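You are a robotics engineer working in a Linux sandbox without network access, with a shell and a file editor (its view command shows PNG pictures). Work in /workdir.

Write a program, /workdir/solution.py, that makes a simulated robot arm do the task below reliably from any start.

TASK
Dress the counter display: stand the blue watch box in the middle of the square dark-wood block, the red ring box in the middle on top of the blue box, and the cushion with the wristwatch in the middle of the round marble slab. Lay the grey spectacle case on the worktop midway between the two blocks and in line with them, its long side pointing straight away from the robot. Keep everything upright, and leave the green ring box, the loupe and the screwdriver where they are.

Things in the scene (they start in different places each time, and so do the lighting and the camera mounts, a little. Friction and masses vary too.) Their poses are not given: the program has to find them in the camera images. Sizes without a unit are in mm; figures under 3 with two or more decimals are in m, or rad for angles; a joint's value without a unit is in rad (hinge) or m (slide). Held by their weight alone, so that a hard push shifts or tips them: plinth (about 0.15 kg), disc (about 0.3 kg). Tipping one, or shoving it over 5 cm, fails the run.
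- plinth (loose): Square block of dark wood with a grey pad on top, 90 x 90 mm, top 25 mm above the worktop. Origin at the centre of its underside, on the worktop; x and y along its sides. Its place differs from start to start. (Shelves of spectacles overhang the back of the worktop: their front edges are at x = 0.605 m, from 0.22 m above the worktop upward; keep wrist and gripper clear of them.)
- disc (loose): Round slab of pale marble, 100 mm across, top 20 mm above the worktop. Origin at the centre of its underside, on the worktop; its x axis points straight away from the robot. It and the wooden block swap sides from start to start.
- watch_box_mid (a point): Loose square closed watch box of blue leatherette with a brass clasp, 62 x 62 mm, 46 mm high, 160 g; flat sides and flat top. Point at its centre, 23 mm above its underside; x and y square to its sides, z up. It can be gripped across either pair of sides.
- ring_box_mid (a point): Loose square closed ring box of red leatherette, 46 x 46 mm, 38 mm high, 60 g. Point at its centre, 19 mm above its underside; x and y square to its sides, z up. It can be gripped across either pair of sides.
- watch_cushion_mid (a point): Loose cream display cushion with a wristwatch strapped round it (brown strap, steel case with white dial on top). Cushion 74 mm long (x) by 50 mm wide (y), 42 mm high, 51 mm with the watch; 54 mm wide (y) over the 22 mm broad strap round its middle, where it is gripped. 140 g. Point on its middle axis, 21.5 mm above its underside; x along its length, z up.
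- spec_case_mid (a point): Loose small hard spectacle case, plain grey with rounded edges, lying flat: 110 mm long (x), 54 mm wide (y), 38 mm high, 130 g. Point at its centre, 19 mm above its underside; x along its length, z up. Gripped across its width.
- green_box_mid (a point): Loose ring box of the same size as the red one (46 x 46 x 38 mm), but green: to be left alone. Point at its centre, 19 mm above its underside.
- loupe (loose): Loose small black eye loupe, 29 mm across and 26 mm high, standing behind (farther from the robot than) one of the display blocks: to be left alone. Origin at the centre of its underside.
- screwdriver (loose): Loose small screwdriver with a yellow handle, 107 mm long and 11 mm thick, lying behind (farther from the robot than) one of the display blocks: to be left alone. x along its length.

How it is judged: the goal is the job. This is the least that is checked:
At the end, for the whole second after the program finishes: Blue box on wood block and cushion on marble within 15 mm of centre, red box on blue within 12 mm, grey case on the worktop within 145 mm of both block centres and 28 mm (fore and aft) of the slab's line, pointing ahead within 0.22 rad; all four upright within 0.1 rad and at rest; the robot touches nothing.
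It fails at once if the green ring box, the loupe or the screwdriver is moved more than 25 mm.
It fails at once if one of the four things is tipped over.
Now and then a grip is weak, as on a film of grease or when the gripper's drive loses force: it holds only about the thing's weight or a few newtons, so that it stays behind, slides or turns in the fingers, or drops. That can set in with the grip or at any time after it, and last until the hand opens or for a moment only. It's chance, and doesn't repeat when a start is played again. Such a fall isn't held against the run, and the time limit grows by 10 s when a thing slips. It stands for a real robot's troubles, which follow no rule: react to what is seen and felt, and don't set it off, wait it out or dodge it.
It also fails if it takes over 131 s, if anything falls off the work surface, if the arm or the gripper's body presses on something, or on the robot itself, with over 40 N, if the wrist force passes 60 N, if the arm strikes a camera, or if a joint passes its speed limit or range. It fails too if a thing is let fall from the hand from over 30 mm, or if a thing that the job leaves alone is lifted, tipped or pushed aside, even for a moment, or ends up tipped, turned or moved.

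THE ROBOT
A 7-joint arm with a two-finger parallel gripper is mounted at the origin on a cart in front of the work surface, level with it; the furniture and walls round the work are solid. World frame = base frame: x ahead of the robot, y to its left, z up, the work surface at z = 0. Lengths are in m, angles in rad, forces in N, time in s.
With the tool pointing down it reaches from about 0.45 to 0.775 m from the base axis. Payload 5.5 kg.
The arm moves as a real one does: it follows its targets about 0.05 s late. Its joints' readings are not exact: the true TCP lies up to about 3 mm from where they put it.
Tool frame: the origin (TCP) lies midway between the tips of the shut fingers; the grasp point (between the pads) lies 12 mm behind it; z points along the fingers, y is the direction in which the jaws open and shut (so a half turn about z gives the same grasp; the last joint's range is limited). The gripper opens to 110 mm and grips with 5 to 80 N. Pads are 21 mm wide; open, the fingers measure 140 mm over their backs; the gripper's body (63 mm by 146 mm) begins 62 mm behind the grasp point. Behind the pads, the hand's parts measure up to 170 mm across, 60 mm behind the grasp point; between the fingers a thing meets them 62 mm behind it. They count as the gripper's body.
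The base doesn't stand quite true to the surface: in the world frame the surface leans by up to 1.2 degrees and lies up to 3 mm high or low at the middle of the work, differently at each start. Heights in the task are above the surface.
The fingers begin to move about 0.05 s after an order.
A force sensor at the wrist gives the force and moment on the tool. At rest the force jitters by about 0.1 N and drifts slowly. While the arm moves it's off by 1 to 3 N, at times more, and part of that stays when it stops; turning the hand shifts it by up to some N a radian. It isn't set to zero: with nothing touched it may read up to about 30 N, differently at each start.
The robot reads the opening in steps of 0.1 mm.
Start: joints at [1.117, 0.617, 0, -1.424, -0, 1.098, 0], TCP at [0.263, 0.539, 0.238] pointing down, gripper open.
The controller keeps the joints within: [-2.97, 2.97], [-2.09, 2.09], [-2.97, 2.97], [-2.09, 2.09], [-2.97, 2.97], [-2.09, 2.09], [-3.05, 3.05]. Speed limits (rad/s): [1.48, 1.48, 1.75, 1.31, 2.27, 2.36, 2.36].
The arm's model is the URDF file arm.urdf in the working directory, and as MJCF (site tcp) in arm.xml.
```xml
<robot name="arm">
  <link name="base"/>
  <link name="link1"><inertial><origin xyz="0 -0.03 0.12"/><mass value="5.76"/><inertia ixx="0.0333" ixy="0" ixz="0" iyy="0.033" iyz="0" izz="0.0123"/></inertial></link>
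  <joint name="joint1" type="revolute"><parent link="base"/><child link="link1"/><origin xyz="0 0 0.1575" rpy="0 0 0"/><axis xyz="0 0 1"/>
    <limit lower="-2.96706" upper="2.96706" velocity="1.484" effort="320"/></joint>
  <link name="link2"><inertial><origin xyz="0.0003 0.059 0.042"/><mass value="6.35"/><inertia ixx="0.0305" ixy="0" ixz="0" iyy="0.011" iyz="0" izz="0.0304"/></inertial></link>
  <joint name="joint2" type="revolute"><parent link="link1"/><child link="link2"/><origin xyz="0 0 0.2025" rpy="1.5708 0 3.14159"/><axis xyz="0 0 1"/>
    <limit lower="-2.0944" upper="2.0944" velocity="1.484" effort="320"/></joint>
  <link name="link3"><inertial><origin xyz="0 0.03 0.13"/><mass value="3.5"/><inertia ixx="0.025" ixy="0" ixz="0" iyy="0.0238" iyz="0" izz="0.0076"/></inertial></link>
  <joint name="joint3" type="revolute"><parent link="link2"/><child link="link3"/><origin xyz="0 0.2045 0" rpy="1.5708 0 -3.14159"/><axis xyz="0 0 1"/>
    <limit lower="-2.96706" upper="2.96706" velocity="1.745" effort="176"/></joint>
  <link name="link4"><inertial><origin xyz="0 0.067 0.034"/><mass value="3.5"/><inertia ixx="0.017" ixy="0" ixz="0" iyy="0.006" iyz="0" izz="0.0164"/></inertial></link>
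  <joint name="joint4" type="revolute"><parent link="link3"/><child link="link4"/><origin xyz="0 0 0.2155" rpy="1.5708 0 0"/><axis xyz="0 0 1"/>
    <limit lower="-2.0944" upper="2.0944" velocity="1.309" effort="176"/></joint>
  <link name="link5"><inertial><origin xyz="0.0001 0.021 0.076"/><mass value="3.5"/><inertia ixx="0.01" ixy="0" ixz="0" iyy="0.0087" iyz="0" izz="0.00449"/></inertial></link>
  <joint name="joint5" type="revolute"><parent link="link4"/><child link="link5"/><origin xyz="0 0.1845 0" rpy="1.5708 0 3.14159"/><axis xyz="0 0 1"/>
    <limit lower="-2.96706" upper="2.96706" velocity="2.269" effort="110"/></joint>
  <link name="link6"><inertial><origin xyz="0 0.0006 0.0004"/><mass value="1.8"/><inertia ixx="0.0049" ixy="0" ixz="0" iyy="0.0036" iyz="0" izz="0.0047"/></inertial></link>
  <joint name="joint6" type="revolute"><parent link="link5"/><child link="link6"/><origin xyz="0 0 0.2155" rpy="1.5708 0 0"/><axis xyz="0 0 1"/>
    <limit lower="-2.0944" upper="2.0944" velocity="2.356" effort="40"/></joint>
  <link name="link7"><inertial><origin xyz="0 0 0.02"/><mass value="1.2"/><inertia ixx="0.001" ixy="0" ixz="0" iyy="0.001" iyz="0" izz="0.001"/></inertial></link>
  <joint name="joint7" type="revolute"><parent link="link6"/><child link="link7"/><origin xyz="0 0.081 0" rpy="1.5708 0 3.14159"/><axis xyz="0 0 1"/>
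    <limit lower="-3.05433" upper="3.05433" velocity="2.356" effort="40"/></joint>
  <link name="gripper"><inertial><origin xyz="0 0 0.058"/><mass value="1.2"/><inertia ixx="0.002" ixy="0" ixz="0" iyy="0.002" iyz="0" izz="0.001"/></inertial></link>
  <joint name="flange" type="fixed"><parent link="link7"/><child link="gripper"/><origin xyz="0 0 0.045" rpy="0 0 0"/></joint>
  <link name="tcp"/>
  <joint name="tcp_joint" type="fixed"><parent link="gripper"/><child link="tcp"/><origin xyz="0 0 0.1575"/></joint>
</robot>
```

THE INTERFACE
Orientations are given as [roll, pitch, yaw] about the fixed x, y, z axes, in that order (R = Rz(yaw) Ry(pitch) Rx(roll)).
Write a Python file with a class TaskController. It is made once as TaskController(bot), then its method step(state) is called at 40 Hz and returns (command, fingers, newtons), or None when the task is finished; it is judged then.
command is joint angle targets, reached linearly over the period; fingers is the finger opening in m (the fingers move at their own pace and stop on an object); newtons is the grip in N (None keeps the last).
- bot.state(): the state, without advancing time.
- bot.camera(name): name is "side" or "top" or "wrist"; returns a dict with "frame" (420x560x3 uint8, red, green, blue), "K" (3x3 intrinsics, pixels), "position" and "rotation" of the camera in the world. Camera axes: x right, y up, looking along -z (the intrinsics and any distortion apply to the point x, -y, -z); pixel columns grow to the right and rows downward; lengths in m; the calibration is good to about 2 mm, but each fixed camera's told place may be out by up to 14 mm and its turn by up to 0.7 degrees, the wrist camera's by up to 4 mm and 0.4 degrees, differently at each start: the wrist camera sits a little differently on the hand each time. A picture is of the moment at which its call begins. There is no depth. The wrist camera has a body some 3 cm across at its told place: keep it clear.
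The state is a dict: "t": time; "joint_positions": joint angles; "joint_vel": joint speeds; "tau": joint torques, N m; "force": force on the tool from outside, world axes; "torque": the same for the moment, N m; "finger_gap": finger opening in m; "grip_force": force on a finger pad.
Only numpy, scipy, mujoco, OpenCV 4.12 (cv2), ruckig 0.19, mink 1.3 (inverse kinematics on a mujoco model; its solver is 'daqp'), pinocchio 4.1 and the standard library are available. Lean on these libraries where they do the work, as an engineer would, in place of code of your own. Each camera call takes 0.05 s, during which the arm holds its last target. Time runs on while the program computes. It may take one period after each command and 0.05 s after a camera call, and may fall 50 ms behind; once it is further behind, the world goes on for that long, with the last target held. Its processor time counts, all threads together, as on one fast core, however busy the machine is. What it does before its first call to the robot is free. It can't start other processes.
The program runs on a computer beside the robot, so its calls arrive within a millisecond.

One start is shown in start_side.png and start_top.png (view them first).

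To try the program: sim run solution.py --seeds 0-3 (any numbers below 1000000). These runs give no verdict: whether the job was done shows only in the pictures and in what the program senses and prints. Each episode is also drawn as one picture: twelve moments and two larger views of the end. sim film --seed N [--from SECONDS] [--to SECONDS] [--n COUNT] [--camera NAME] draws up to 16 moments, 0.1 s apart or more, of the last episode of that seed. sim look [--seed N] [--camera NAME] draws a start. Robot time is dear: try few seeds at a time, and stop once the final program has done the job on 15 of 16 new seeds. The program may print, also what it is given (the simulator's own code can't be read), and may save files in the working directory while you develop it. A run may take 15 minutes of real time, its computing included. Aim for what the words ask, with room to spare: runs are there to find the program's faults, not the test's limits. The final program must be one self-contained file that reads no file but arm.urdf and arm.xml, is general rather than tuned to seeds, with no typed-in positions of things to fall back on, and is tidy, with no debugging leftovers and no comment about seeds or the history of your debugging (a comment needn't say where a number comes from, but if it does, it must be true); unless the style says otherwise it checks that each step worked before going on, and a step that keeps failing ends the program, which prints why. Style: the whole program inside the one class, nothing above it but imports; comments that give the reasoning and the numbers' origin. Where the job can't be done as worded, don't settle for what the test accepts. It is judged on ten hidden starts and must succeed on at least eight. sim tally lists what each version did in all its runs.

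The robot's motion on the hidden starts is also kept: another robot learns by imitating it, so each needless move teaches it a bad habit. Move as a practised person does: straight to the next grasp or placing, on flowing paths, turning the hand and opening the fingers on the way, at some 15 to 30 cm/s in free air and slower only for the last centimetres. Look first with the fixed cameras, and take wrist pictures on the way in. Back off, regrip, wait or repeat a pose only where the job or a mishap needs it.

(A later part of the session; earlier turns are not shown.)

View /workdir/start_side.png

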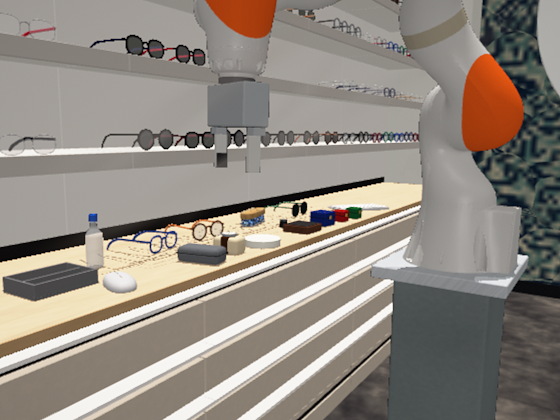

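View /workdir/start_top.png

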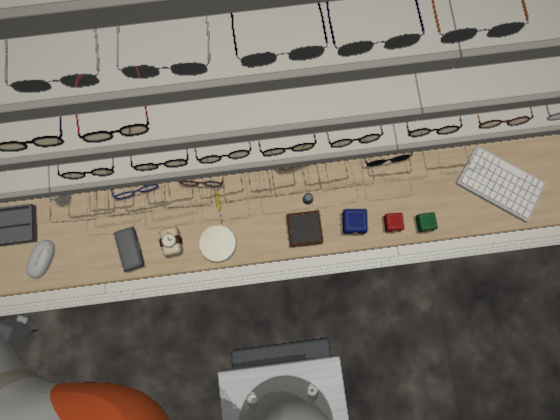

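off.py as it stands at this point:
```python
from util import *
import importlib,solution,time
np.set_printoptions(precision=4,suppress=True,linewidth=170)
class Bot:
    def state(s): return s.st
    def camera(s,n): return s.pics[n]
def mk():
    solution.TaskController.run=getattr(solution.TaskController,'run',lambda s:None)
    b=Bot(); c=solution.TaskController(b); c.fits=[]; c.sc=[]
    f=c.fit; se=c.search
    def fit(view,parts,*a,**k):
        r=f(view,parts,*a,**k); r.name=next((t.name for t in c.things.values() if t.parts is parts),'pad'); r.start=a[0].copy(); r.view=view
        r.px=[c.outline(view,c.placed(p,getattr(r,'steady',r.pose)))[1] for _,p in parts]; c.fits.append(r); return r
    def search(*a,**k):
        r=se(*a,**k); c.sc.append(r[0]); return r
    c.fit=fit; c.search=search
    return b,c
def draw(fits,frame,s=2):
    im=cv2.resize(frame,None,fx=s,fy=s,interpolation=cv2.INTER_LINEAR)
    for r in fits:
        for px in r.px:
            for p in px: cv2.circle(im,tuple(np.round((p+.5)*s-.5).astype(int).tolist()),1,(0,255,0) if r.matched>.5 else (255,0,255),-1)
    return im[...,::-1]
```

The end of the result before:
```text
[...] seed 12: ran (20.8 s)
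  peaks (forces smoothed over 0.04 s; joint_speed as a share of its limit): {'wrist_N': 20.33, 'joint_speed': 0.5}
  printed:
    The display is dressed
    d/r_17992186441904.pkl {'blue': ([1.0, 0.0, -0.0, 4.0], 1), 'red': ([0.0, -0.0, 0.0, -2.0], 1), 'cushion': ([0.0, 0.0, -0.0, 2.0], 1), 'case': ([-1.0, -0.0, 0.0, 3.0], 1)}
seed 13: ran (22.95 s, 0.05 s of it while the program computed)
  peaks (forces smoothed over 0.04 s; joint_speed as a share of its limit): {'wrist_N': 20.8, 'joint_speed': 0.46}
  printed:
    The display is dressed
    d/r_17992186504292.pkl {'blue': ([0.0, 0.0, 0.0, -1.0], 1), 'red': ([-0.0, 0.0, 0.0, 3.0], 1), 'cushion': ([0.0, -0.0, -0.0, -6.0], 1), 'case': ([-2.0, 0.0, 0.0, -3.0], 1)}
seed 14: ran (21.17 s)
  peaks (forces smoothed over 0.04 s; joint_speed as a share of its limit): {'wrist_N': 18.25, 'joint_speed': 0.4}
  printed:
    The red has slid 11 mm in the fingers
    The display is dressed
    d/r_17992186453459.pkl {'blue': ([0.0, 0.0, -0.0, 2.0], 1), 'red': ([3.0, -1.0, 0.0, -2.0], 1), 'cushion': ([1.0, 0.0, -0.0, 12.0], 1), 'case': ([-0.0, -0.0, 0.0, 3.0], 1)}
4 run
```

```bash
cd /workdir; python show.py d/r_17992186453459.pkl | grep -A7 -B1 'red HELD'; python show.py d/r_17992186453459.pkl | head -9; cp r0.png r2.png; python show.py d/r_17992186492986.pkl
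```

View /workdir/r0.png

View /workdir/r1.png

View /workdir/r2.png

```text
pic 17.32 wrist
    red HELD [ -2.9   0.9 -10.1  -0.3] [0.6 0.2 1.8 9.4] 0.00 0.86
    blue  [ 0.1 -0.3  0.3  2.9] [0.4 0.2 1.3 7.1] 0.00 1.00
    plinth  [ 0.3 -0.2  0.7  0.7] [0.4 0.1 1.3 3.4] 0.00 1.00
    case  [ 0.5 -0.5  0.1  2.7] [0.3 0.7 1.3 3. ] 0.00 0.82
pic 19.07 wrist
    red  [ 3.  -0.8 -0.4 -1.1] [0.4 0.2 1.4 8.9] 0.00 1.00
    blue  [ 0.1 -0.1  0.7  1.1] [0.4 0.2 1.  7. ] 0.00 1.00
    plinth  [ 0.3  0.   0.8 -1.4] [0.3 0.1 1.  3.3] 0.00 1.00
0.00-2.45 arrived None [ 0.  0.  0. -0.  0.] [ 488.8  253.1    7.5 -106.7  100. ]
2.67-4.17 touched cushion [ 0.   0.  -0.5  0.   0. ] [489.  118.1  27.7  -0.  100. ]
4.35-6.47 arrived None [0. 0. 0. 0. 0.] [497.3 353.2   7.2 -87.9 100. ]
6.70-9.10 touched case [ 0.  -0.   0.2  0.   0. ] [487.3   1.7   8.8   0.  100. ]
9.28-11.45 arrived None [ 0.  0. -0.  0.  0.] [ 492.1 -252.1   11.2   65.7  100. ]
11.68-13.38 touched blue [-0.   0.  -1.4  0.   0. ] [ 486.1 -113.5   34.3  108.3  100. ]
13.55-15.85 arrived None [-0.  0.  0.  0.  0.] [ 471.1 -345.9   12.   -17.7  100. ]
16.07-18.95 touched red [  0.    0.  -11.1   0.    0. ] [ 489.1 -114.1   80.5  110.2  100. ]
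19.07-19.77 arrived None [ 0.  0. -0.  0.  0.] [ 489.1 -114.1  139.6  110.2  100. ]
0.00-3.50 arrived None [0. 0. 0. 0. 0.] [ 493.8  359.2    2.9 1659.6  100. ]
3.73-5.92 touched blue [ 0.   0.  -2.9  0.   0. ] [ 477.9  120.8   28.3 1379.6  100. ]
6.10-8.10 arrived None [ 0.  0.  0. -0.  0.] [494.3 251.2   5.1 196.1 100. ]
8.32-10.62 touched case [-0.   0.  -0.4 -0.   0. ] [478.7   4.5   5.8  -0.  100. ]
10.80-12.35 unseen None [-0.9  8.9 81.  -3.5  0. ] [ 488.6 -244.3   88.9  100.5  100. ]
12.35-13.40 arrived None [ 0.  0. -0.  0.  0.] [ 489.5 -253.2  108.9  100.5  100. ]
13.40-14.38 arrived None [0. 0. 0. 0. 0.] [ 491.  -252.3    8.4   87.8  100. ]
14.60-16.25 touched cushion [ 0.   0.  -1.1 -0.   0. ] [ 479.7 -112.    26.4   -0.   100. ]
16.43-19.10 arrived None [0. 0. 0. 0. 0.] [ 475.5 -439.4    8.7   23.2  100. ]
19.32-22.52 touched red [ 0.  -0.  -2.1  0.   0. ] [ 478.3  122.6   74.8 -196.   100. ]
22.70-23.40 arrived None [ 0.  0. -0.  0.  0.] [ 478.3  122.6  135.3 -196.   100. ]
pic 0.00 top
pic 0.05 wrist
    black?  [-1.8 -2.4 -1.2 -4.5] [0.1 0.1 0.1 1.4] 0.00 1.00
pic 1.02 wrist
pic 1.38 wrist
    blue  [-2.   1.6 -8.4  2. ] [0.3 0.5 1.5 5.1] 0.00 0.94
pic 5.05 wrist
    blue HELD [0.  2.1 3.  0.8] [0.1 0.3 0.6 5.4] 0.00 0.94
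    case  [-1.1  1.3  0.9  3.1] [0.1 0.3 0.8 4.3] 0.00 0.80
    plinth  [-0.4 -1.4 -0.5  3. ] [0.3 0.4 1.2 4.8] 0.00 0.97
pic 6.10 wrist
    blue  [ 0.   2.1  0.7 -1.5] [0.1 0.3 0.7 5.5] 0.00 0.97
    case  [-0.3  1.2  0.7  4.3] [ 2.5  1.7 10.1  4.1] 0.00 0.93
    plinth  [ 0.1  1.3 -0.3  3.7] [0.1 0.2 0.6 2.5] 0.00 1.00
pic 7.53 wrist
    case  [ 1.   1.2 -2.2 -6.9] [0.3 0.1 1.  3.2] 0.00 0.84
    plinth  [ -2.1  -1.1  -5.  -16.4] [0.7 2.3 4.6 4. ] 0.00 1.00
pic 9.80 wrist
    case HELD [0.3 0.2 2.1 0.1] [0.2 0.3 0.7 7.7] 0.00 0.83
    blue  [-0.3 -0.8 -6.9 -7.8] [0.4 0.6 1.1 6.1] 0.00 0.72
    plinth  [-0.1  0.9 -8.3 -1.5] [0.4 0.6 1.5 4.1] 0.00 0.93
    disc  [  0.9  -2.   -1.9 -44.3] [ 0.4  0.7  1.2 49. ] 0.00 0.95
pic 10.80 wrist
    case  [0.3 0.  2.3 1. ] [0.2 0.1 0.7 4.4] 0.00 0.87
    plinth  [ 0.4 -0.5  2.7  6.6] [0.4 0.6 1.3 4.6] 0.00 1.00
pic 12.35 wrist
    cushion  [  1.   -2.7  -8.2 -16.9] [0.6 0.3 2.1 7.5] 0.00 0.47
    cushion  [ -3.9  -1.3 -10.2 -16.9] [0.6 0.3 2.  7.4] 0.00 0.44
    green  [  0.8  -3.5  -4.2 -16.3] [0.6 1.1 1.9 7.9] 0.00 0.95
    disc  [-0.3  0.3 -1.5 52.8] [ 0.4  0.6  1.2 46.9] 0.00 0.85
pic 13.40 wrist
    cushion  [  1.5   0.7  -0.1 -16.2] [0.6 0.1 1.9 7.9] 0.00 0.91
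    green  [0.1 1.3 1.4 8.9] [0.6 1.  2.1 7.8] 0.00 0.93
    disc  [-0.7  1.2 -1.8 28.5] [ 0.4  0.7  1.3 52.4] 0.00 1.00
    red  [1.  1.1 2.1 0.1] [ 1.   2.3  3.  15.2] 0.00 0.97
pic 13.47 wrist
    cushion  [ 0.2 -0.1 -0.7 -1.3] [0.6 0.1 1.9 7.7] 0.00 0.94
    green  [0.2 0.7 0.8 5.1] [0.6 1.  2.1 7.9] 0.00 0.91
    disc  [-0.5  1.  -1.8  2. ] [ 0.4  0.7  1.3 50.9] 0.00 1.00
    red  [0.6 0.9 1.4 2.5] [ 1.   2.3  3.  15.2] 0.00 0.97
pic 15.53 wrist
    cushion HELD [ 0.6  0.3  1.3 -5.8] [ 0.7  0.1  1.5 15.5] 0.00 0.89
    disc  [  0.1   2.7  -2.1 -11.7] [ 0.4  0.4  1.7 60.1] 0.00 0.88
    case  [ 0.1  2.7 -2.6  3.1] [0.4 2.5 4.9 4.7] 0.00 1.00
pic 16.43 wrist
    cushion  [ -0.5   0.   -1.8 -17. ] [ 0.5  0.1  0.9 10.2] 0.00 0.85
    disc  [ 0.5  0.7 -0.7 13. ] [ 0.3  0.1  0.9 46.1] 0.00 0.93
    case  [ 0.  -0.5  0.7  3.7] [ 1.   6.4 12.5  5. ] 0.00 1.00
pic 18.30 wrist
    red  [-1.2 -0.9 -4.6  4.2] [0.6 0.2 1.9 8. ] 0.00 0.97
    green  [ -2.    2.2 -10.4  22.2] [ 0.5  0.7  2.  10.6] 0.00 0.80
pic 21.80 wrist
    red HELD [-0.  -0.3  2.2 -4.9] [0.5 0.2 1.3 9. ] 0.00 0.96
    blue  [ 0.7 -0.1  1.7 -4.3] [0.4 0.3 1.6 8.3] 0.00 0.88
    plinth  [ 0.2  1.3 -4.   5.4] [0.4 0.2 1.5 3.9] 0.00 1.00
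    case  [ 0.4 -2.6 -6.9 -3.1] [0.3 0.8 2.  3.8] 0.00 0.70
pic 22.70 wrist
    red  [  0.2  -0.1   0.7 -15.7] [0.4 0.1 0.9 8.6] 0.00 0.98
    blue  [ 0.4 -0.3  1.2  5.1] [0.4 0.1 0.9 5.8] 0.00 1.00
    plinth  [ 0.3 -0.3  1.4  3.5] [0.3 0.1 1.  3.1] 0.00 1.00
    case  [ 0.1 -0.2  2.9 -4.5] [0.3 0.7 1.6 4.3] 0.00 0.75
pic 23.40 top
pic 23.40 wrist
cpu [0.017, 0.017, 0.017, 0.019, 0.02, 0.021, 0.026, 0.115] gaps [ 75.  75.  75.  75.  75.  75.  75.  75.  75.  75.  75.  75.  75.  75.  75. 125.]
```

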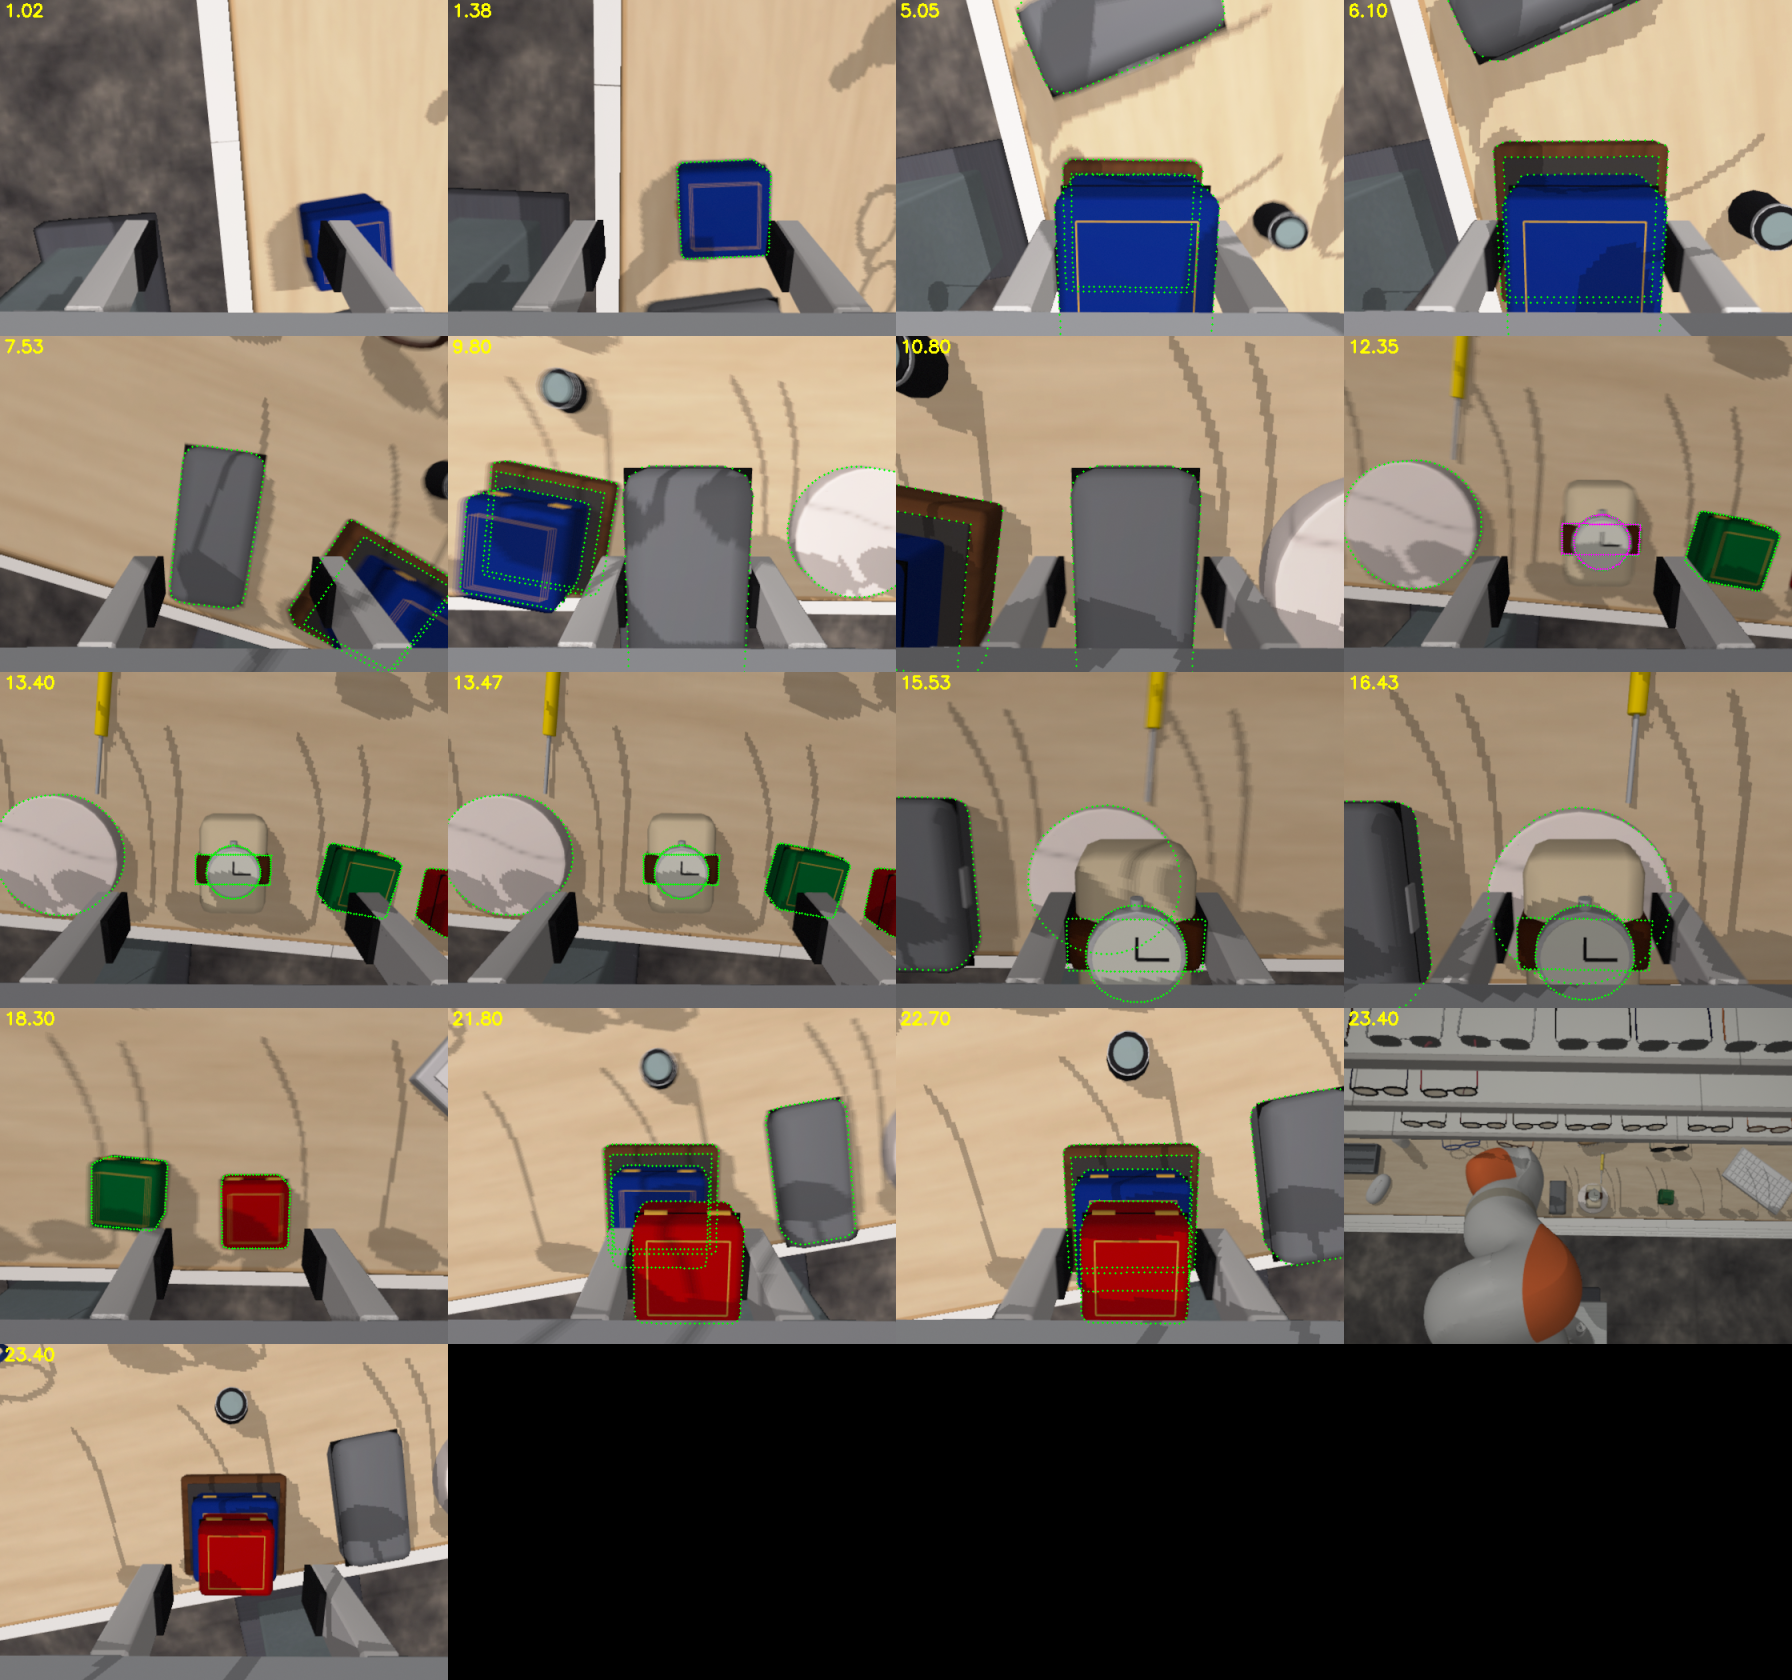

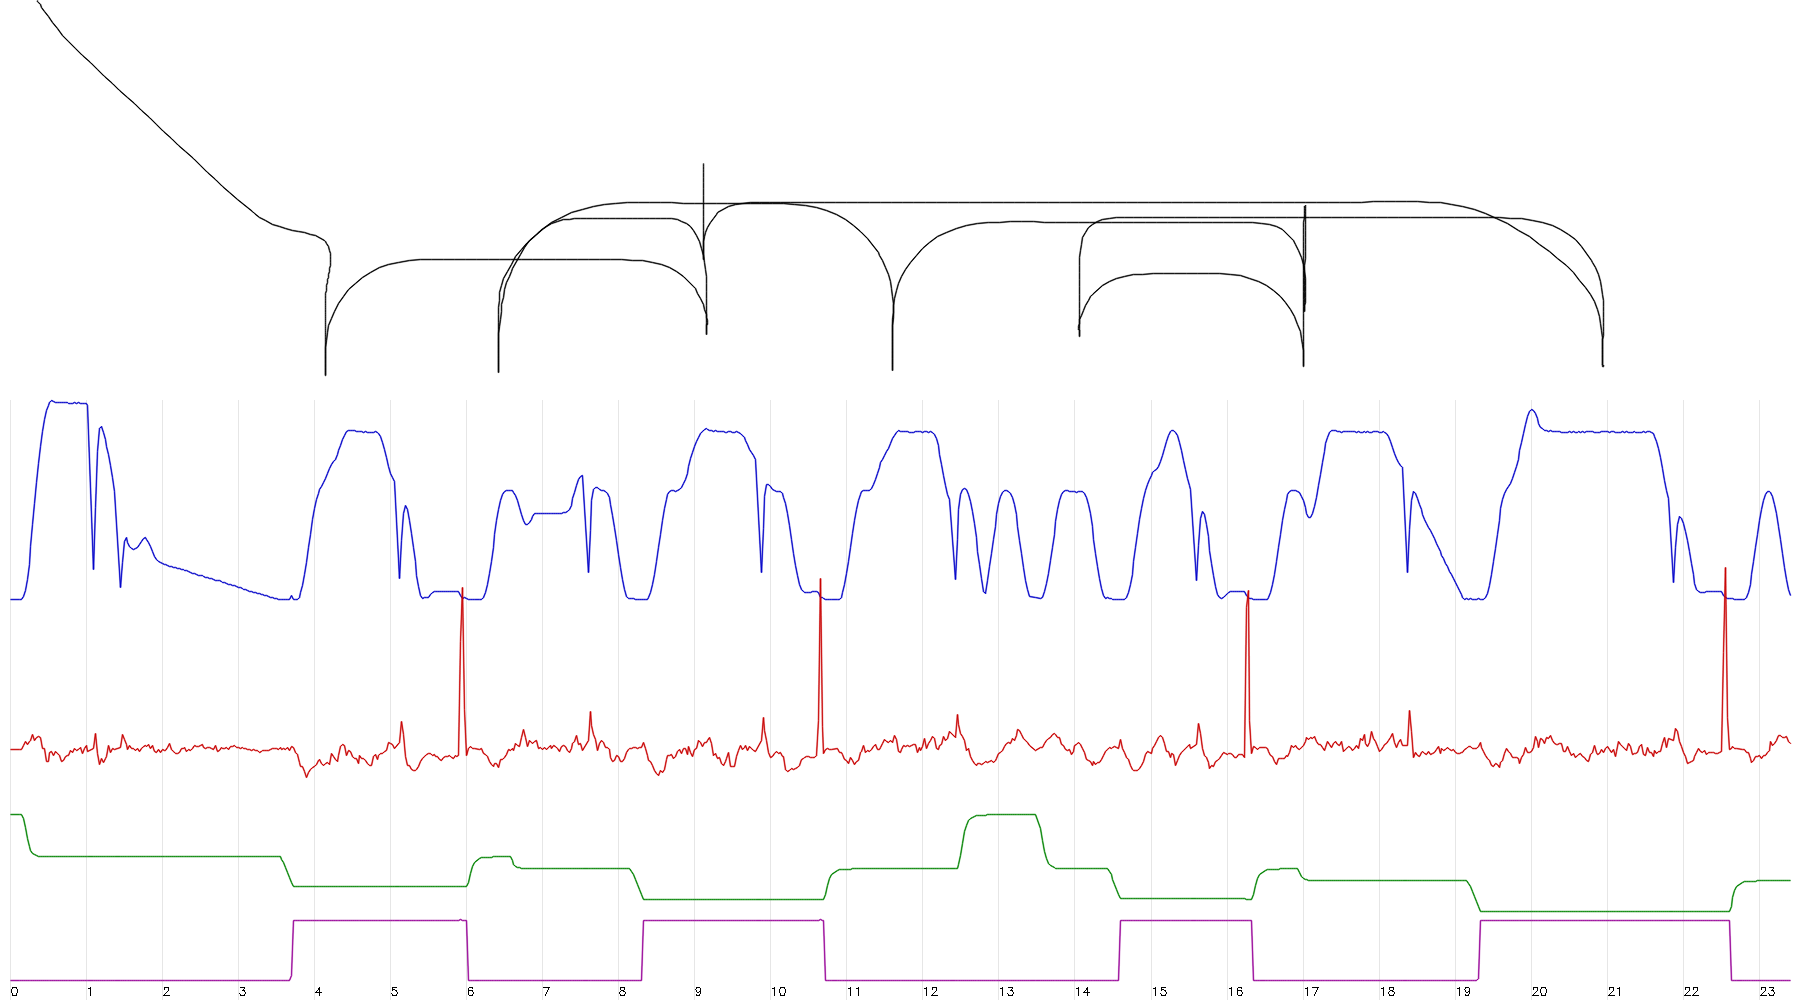

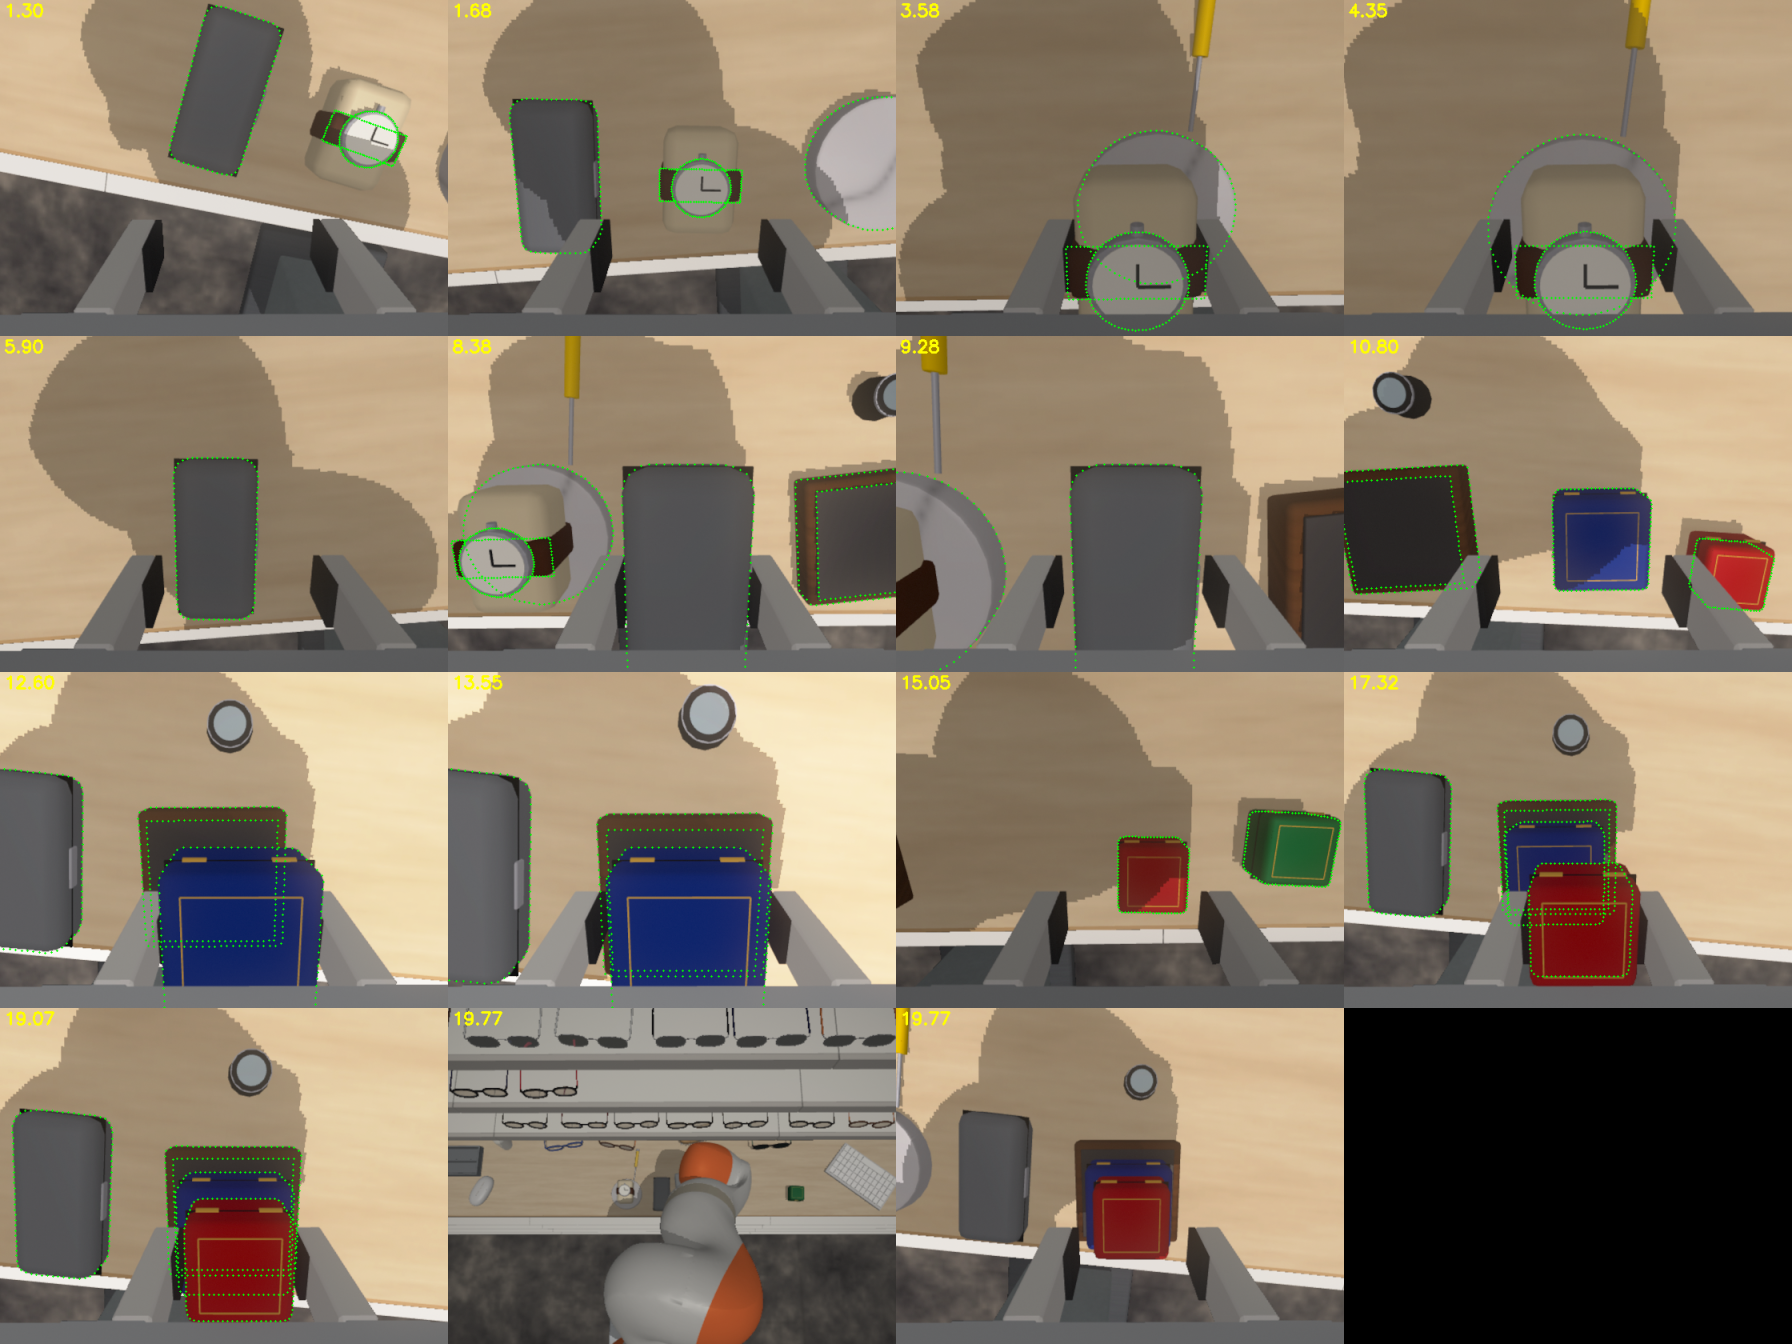

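```bash
cd /workdir; cat > t5.py <<'E'
from off import *
D=pickle.load(open('d/r_17992186453459.pkl','rb'))
b,c=mk(); o=[]
for t in(17.32,10.80):
    p=min(D['pics'],key=lambda p:abs(p['st']['t']-t)); b.st=p['st']; b.pics={'wrist':p}; c.mean[:]=D['mean']; v=c.picture('wrist')
    o.append(np.hstack([p['frame'],np.dstack([v.colours['red']*255,v.clear*100,v.colours['brown']*255]).astype('u1')]))
    print(p['frame'][365:400:2,280].tolist(), p['frame'][255,440:500:10].tolist())
cv2.imwrite('r0.png',cv2.resize(np.vstack(o),None,fx=1.5,fy=1.5)[...,::-1])
D=pickle.load(open('d/r_17992186492986.pkl','rb'))
for l in D['log']:
    if 1.3<l['t']<2.1: print(round(l['t'],3),l['hand'],l['speed'])
E
python t5.py
```

View /workdir/r0.png

```text
[[120, 11, 15], [120, 11, 14], [120, 13, 16], [120, 14, 18], [119, 12, 15], [119, 14, 17], [120, 15, 15], [120, 15, 18], [134, 83, 34], [129, 49, 26], [120, 15, 20], [119, 14, 16], [117, 19, 21], [111, 16, 19], [104, 89, 91], [102, 101, 101], [103, 101, 103], [103, 102, 103]] [[223, 196, 157], [223, 194, 156], [224, 196, 156], [224, 198, 157], [224, 196, 157], [223, 197, 157]]
[[74, 68, 66], [73, 67, 65], [73, 67, 65], [73, 67, 65], [72, 67, 64], [73, 68, 66], [75, 68, 66], [77, 72, 68], [78, 72, 70], [78, 72, 70], [74, 70, 67], [75, 70, 69], [77, 71, 70], [77, 73, 69], [91, 91, 90], [104, 104, 104], [103, 103, 104], [102, 102, 103]] [[105, 49, 39], [107, 47, 37], [109, 45, 37], [129, 77, 42], [88, 45, 36], [77, 46, 36]]
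1.325 [0.4672 0.3631 0.089  1.6264 0.0917] [ 0.1059 -0.1059 -0.0623  0.3691  0.0616]
1.35 [0.4696 0.3607 0.0873 1.6353 0.0932] [ 0.0859 -0.0859 -0.0731  0.3403  0.0616]
1.375 [0.4715 0.3588 0.0854 1.6432 0.0947] [ 0.0677 -0.0659 -0.0789  0.2928  0.0569]
1.45 [0.473  0.3574 0.0834 1.6498 0.096 ] [ 0.0534 -0.0459 -0.0798  0.2266  0.0428]
1.475 [0.4742 0.3565 0.0814 1.6544 0.0968] [ 0.0427 -0.0273 -0.0788  0.1471  0.0226]
1.5 [0.4751 0.356  0.0795 1.6573 0.0972] [ 0.0359 -0.0124 -0.0778  0.0824  0.0101]
1.525 [0.476  0.3558 0.0775 1.6587 0.0974] [ 0.0327 -0.0013 -0.0768  0.0365  0.0069]
1.55 [0.4768 0.3559 0.0756 1.6592 0.0976] [ 0.0334  0.006  -0.0758  0.0093  0.0069]
1.575 [0.4777 0.3561 0.0738 1.6593 0.0977] [ 0.0377  0.0097 -0.0748  0.0008  0.0069]
1.6 [0.4787 0.3563 0.0719 1.6594 0.0979] [ 0.0459  0.0101 -0.0738  0.0008  0.0069]
1.625 [0.48   0.3566 0.0701 1.6594 0.0981] [ 0.0574  0.0101 -0.0729  0.0008  0.0069]
1.65 [0.4816 0.3568 0.0683 1.6594 0.0983] [ 0.0671  0.0101 -0.0719  0.0008  0.0069]
1.675 [0.4833 0.3571 0.0665 1.6594 0.0984] [ 0.073   0.0101 -0.0709  0.0008  0.0069]
1.7 [0.4852 0.3573 0.0647 1.6594 0.0986] [ 0.0752  0.0101 -0.0699  0.0008  0.0069]
1.725 [0.4871 0.3576 0.063  1.6595 0.0988] [ 0.0736  0.0101 -0.0689  0.0008  0.0069]
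1.75 [0.4888 0.3578 0.0613 1.6595 0.0989] [ 0.0683  0.0101 -0.0679  0.0008  0.0069]
1.775 [0.4904 0.3581 0.0596 1.6595 0.0991] [ 0.0592  0.0101 -0.0669  0.0008  0.0069]
1.8 [0.4918 0.3583 0.0579 1.6595 0.0993] [ 0.0464  0.0101 -0.0659  0.0008  0.0069]
1.825 [0.4927 0.3586 0.0563 1.6595 0.0995] [ 0.0305  0.0101 -0.065   0.0008  0.0069]
1.85 [0.4933 0.3588 0.0547 1.6596 0.0996] [ 0.0173  0.0099 -0.064   0.0008  0.0069]
1.875 [0.4936 0.3591 0.0531 1.6596 0.0998] [ 0.0078  0.0072 -0.063   0.0008  0.0069]
1.9 [0.4937 0.3592 0.0515 1.6596 0.1   ] [ 0.002   0.002  -0.062   0.0008  0.0047]
1.925 [0.4938 0.3592 0.05   1.6596 0.1   ] [ 0.     0.    -0.061  0.     0.   ]
1.95 [0.4938 0.3592 0.0485 1.6596 0.1   ] [-0.   -0.   -0.06 -0.   -0.  ]
1.975 [0.4938 0.3592 0.047  1.6596 0.1   ] [-0.    -0.    -0.059 -0.    -0.   ]
2.0 [0.4938 0.3592 0.0455 1.6596 0.1   ] [-0.    -0.    -0.058 -0.    -0.   ]
2.025 [0.4938 0.3592 0.0441 1.6596 0.1   ] [-0.     -0.     -0.0571 -0.     -0.    ]
2.05 [0.4938 0.3592 0.0427 1.6596 0.1   ] [-0.     -0.     -0.0561 -0.     -0.    ]
2.075 [0.4938 0.3592 0.0413 1.6596 0.1   ] [-0.     -0.     -0.0551 -0.     -0.    ]
```

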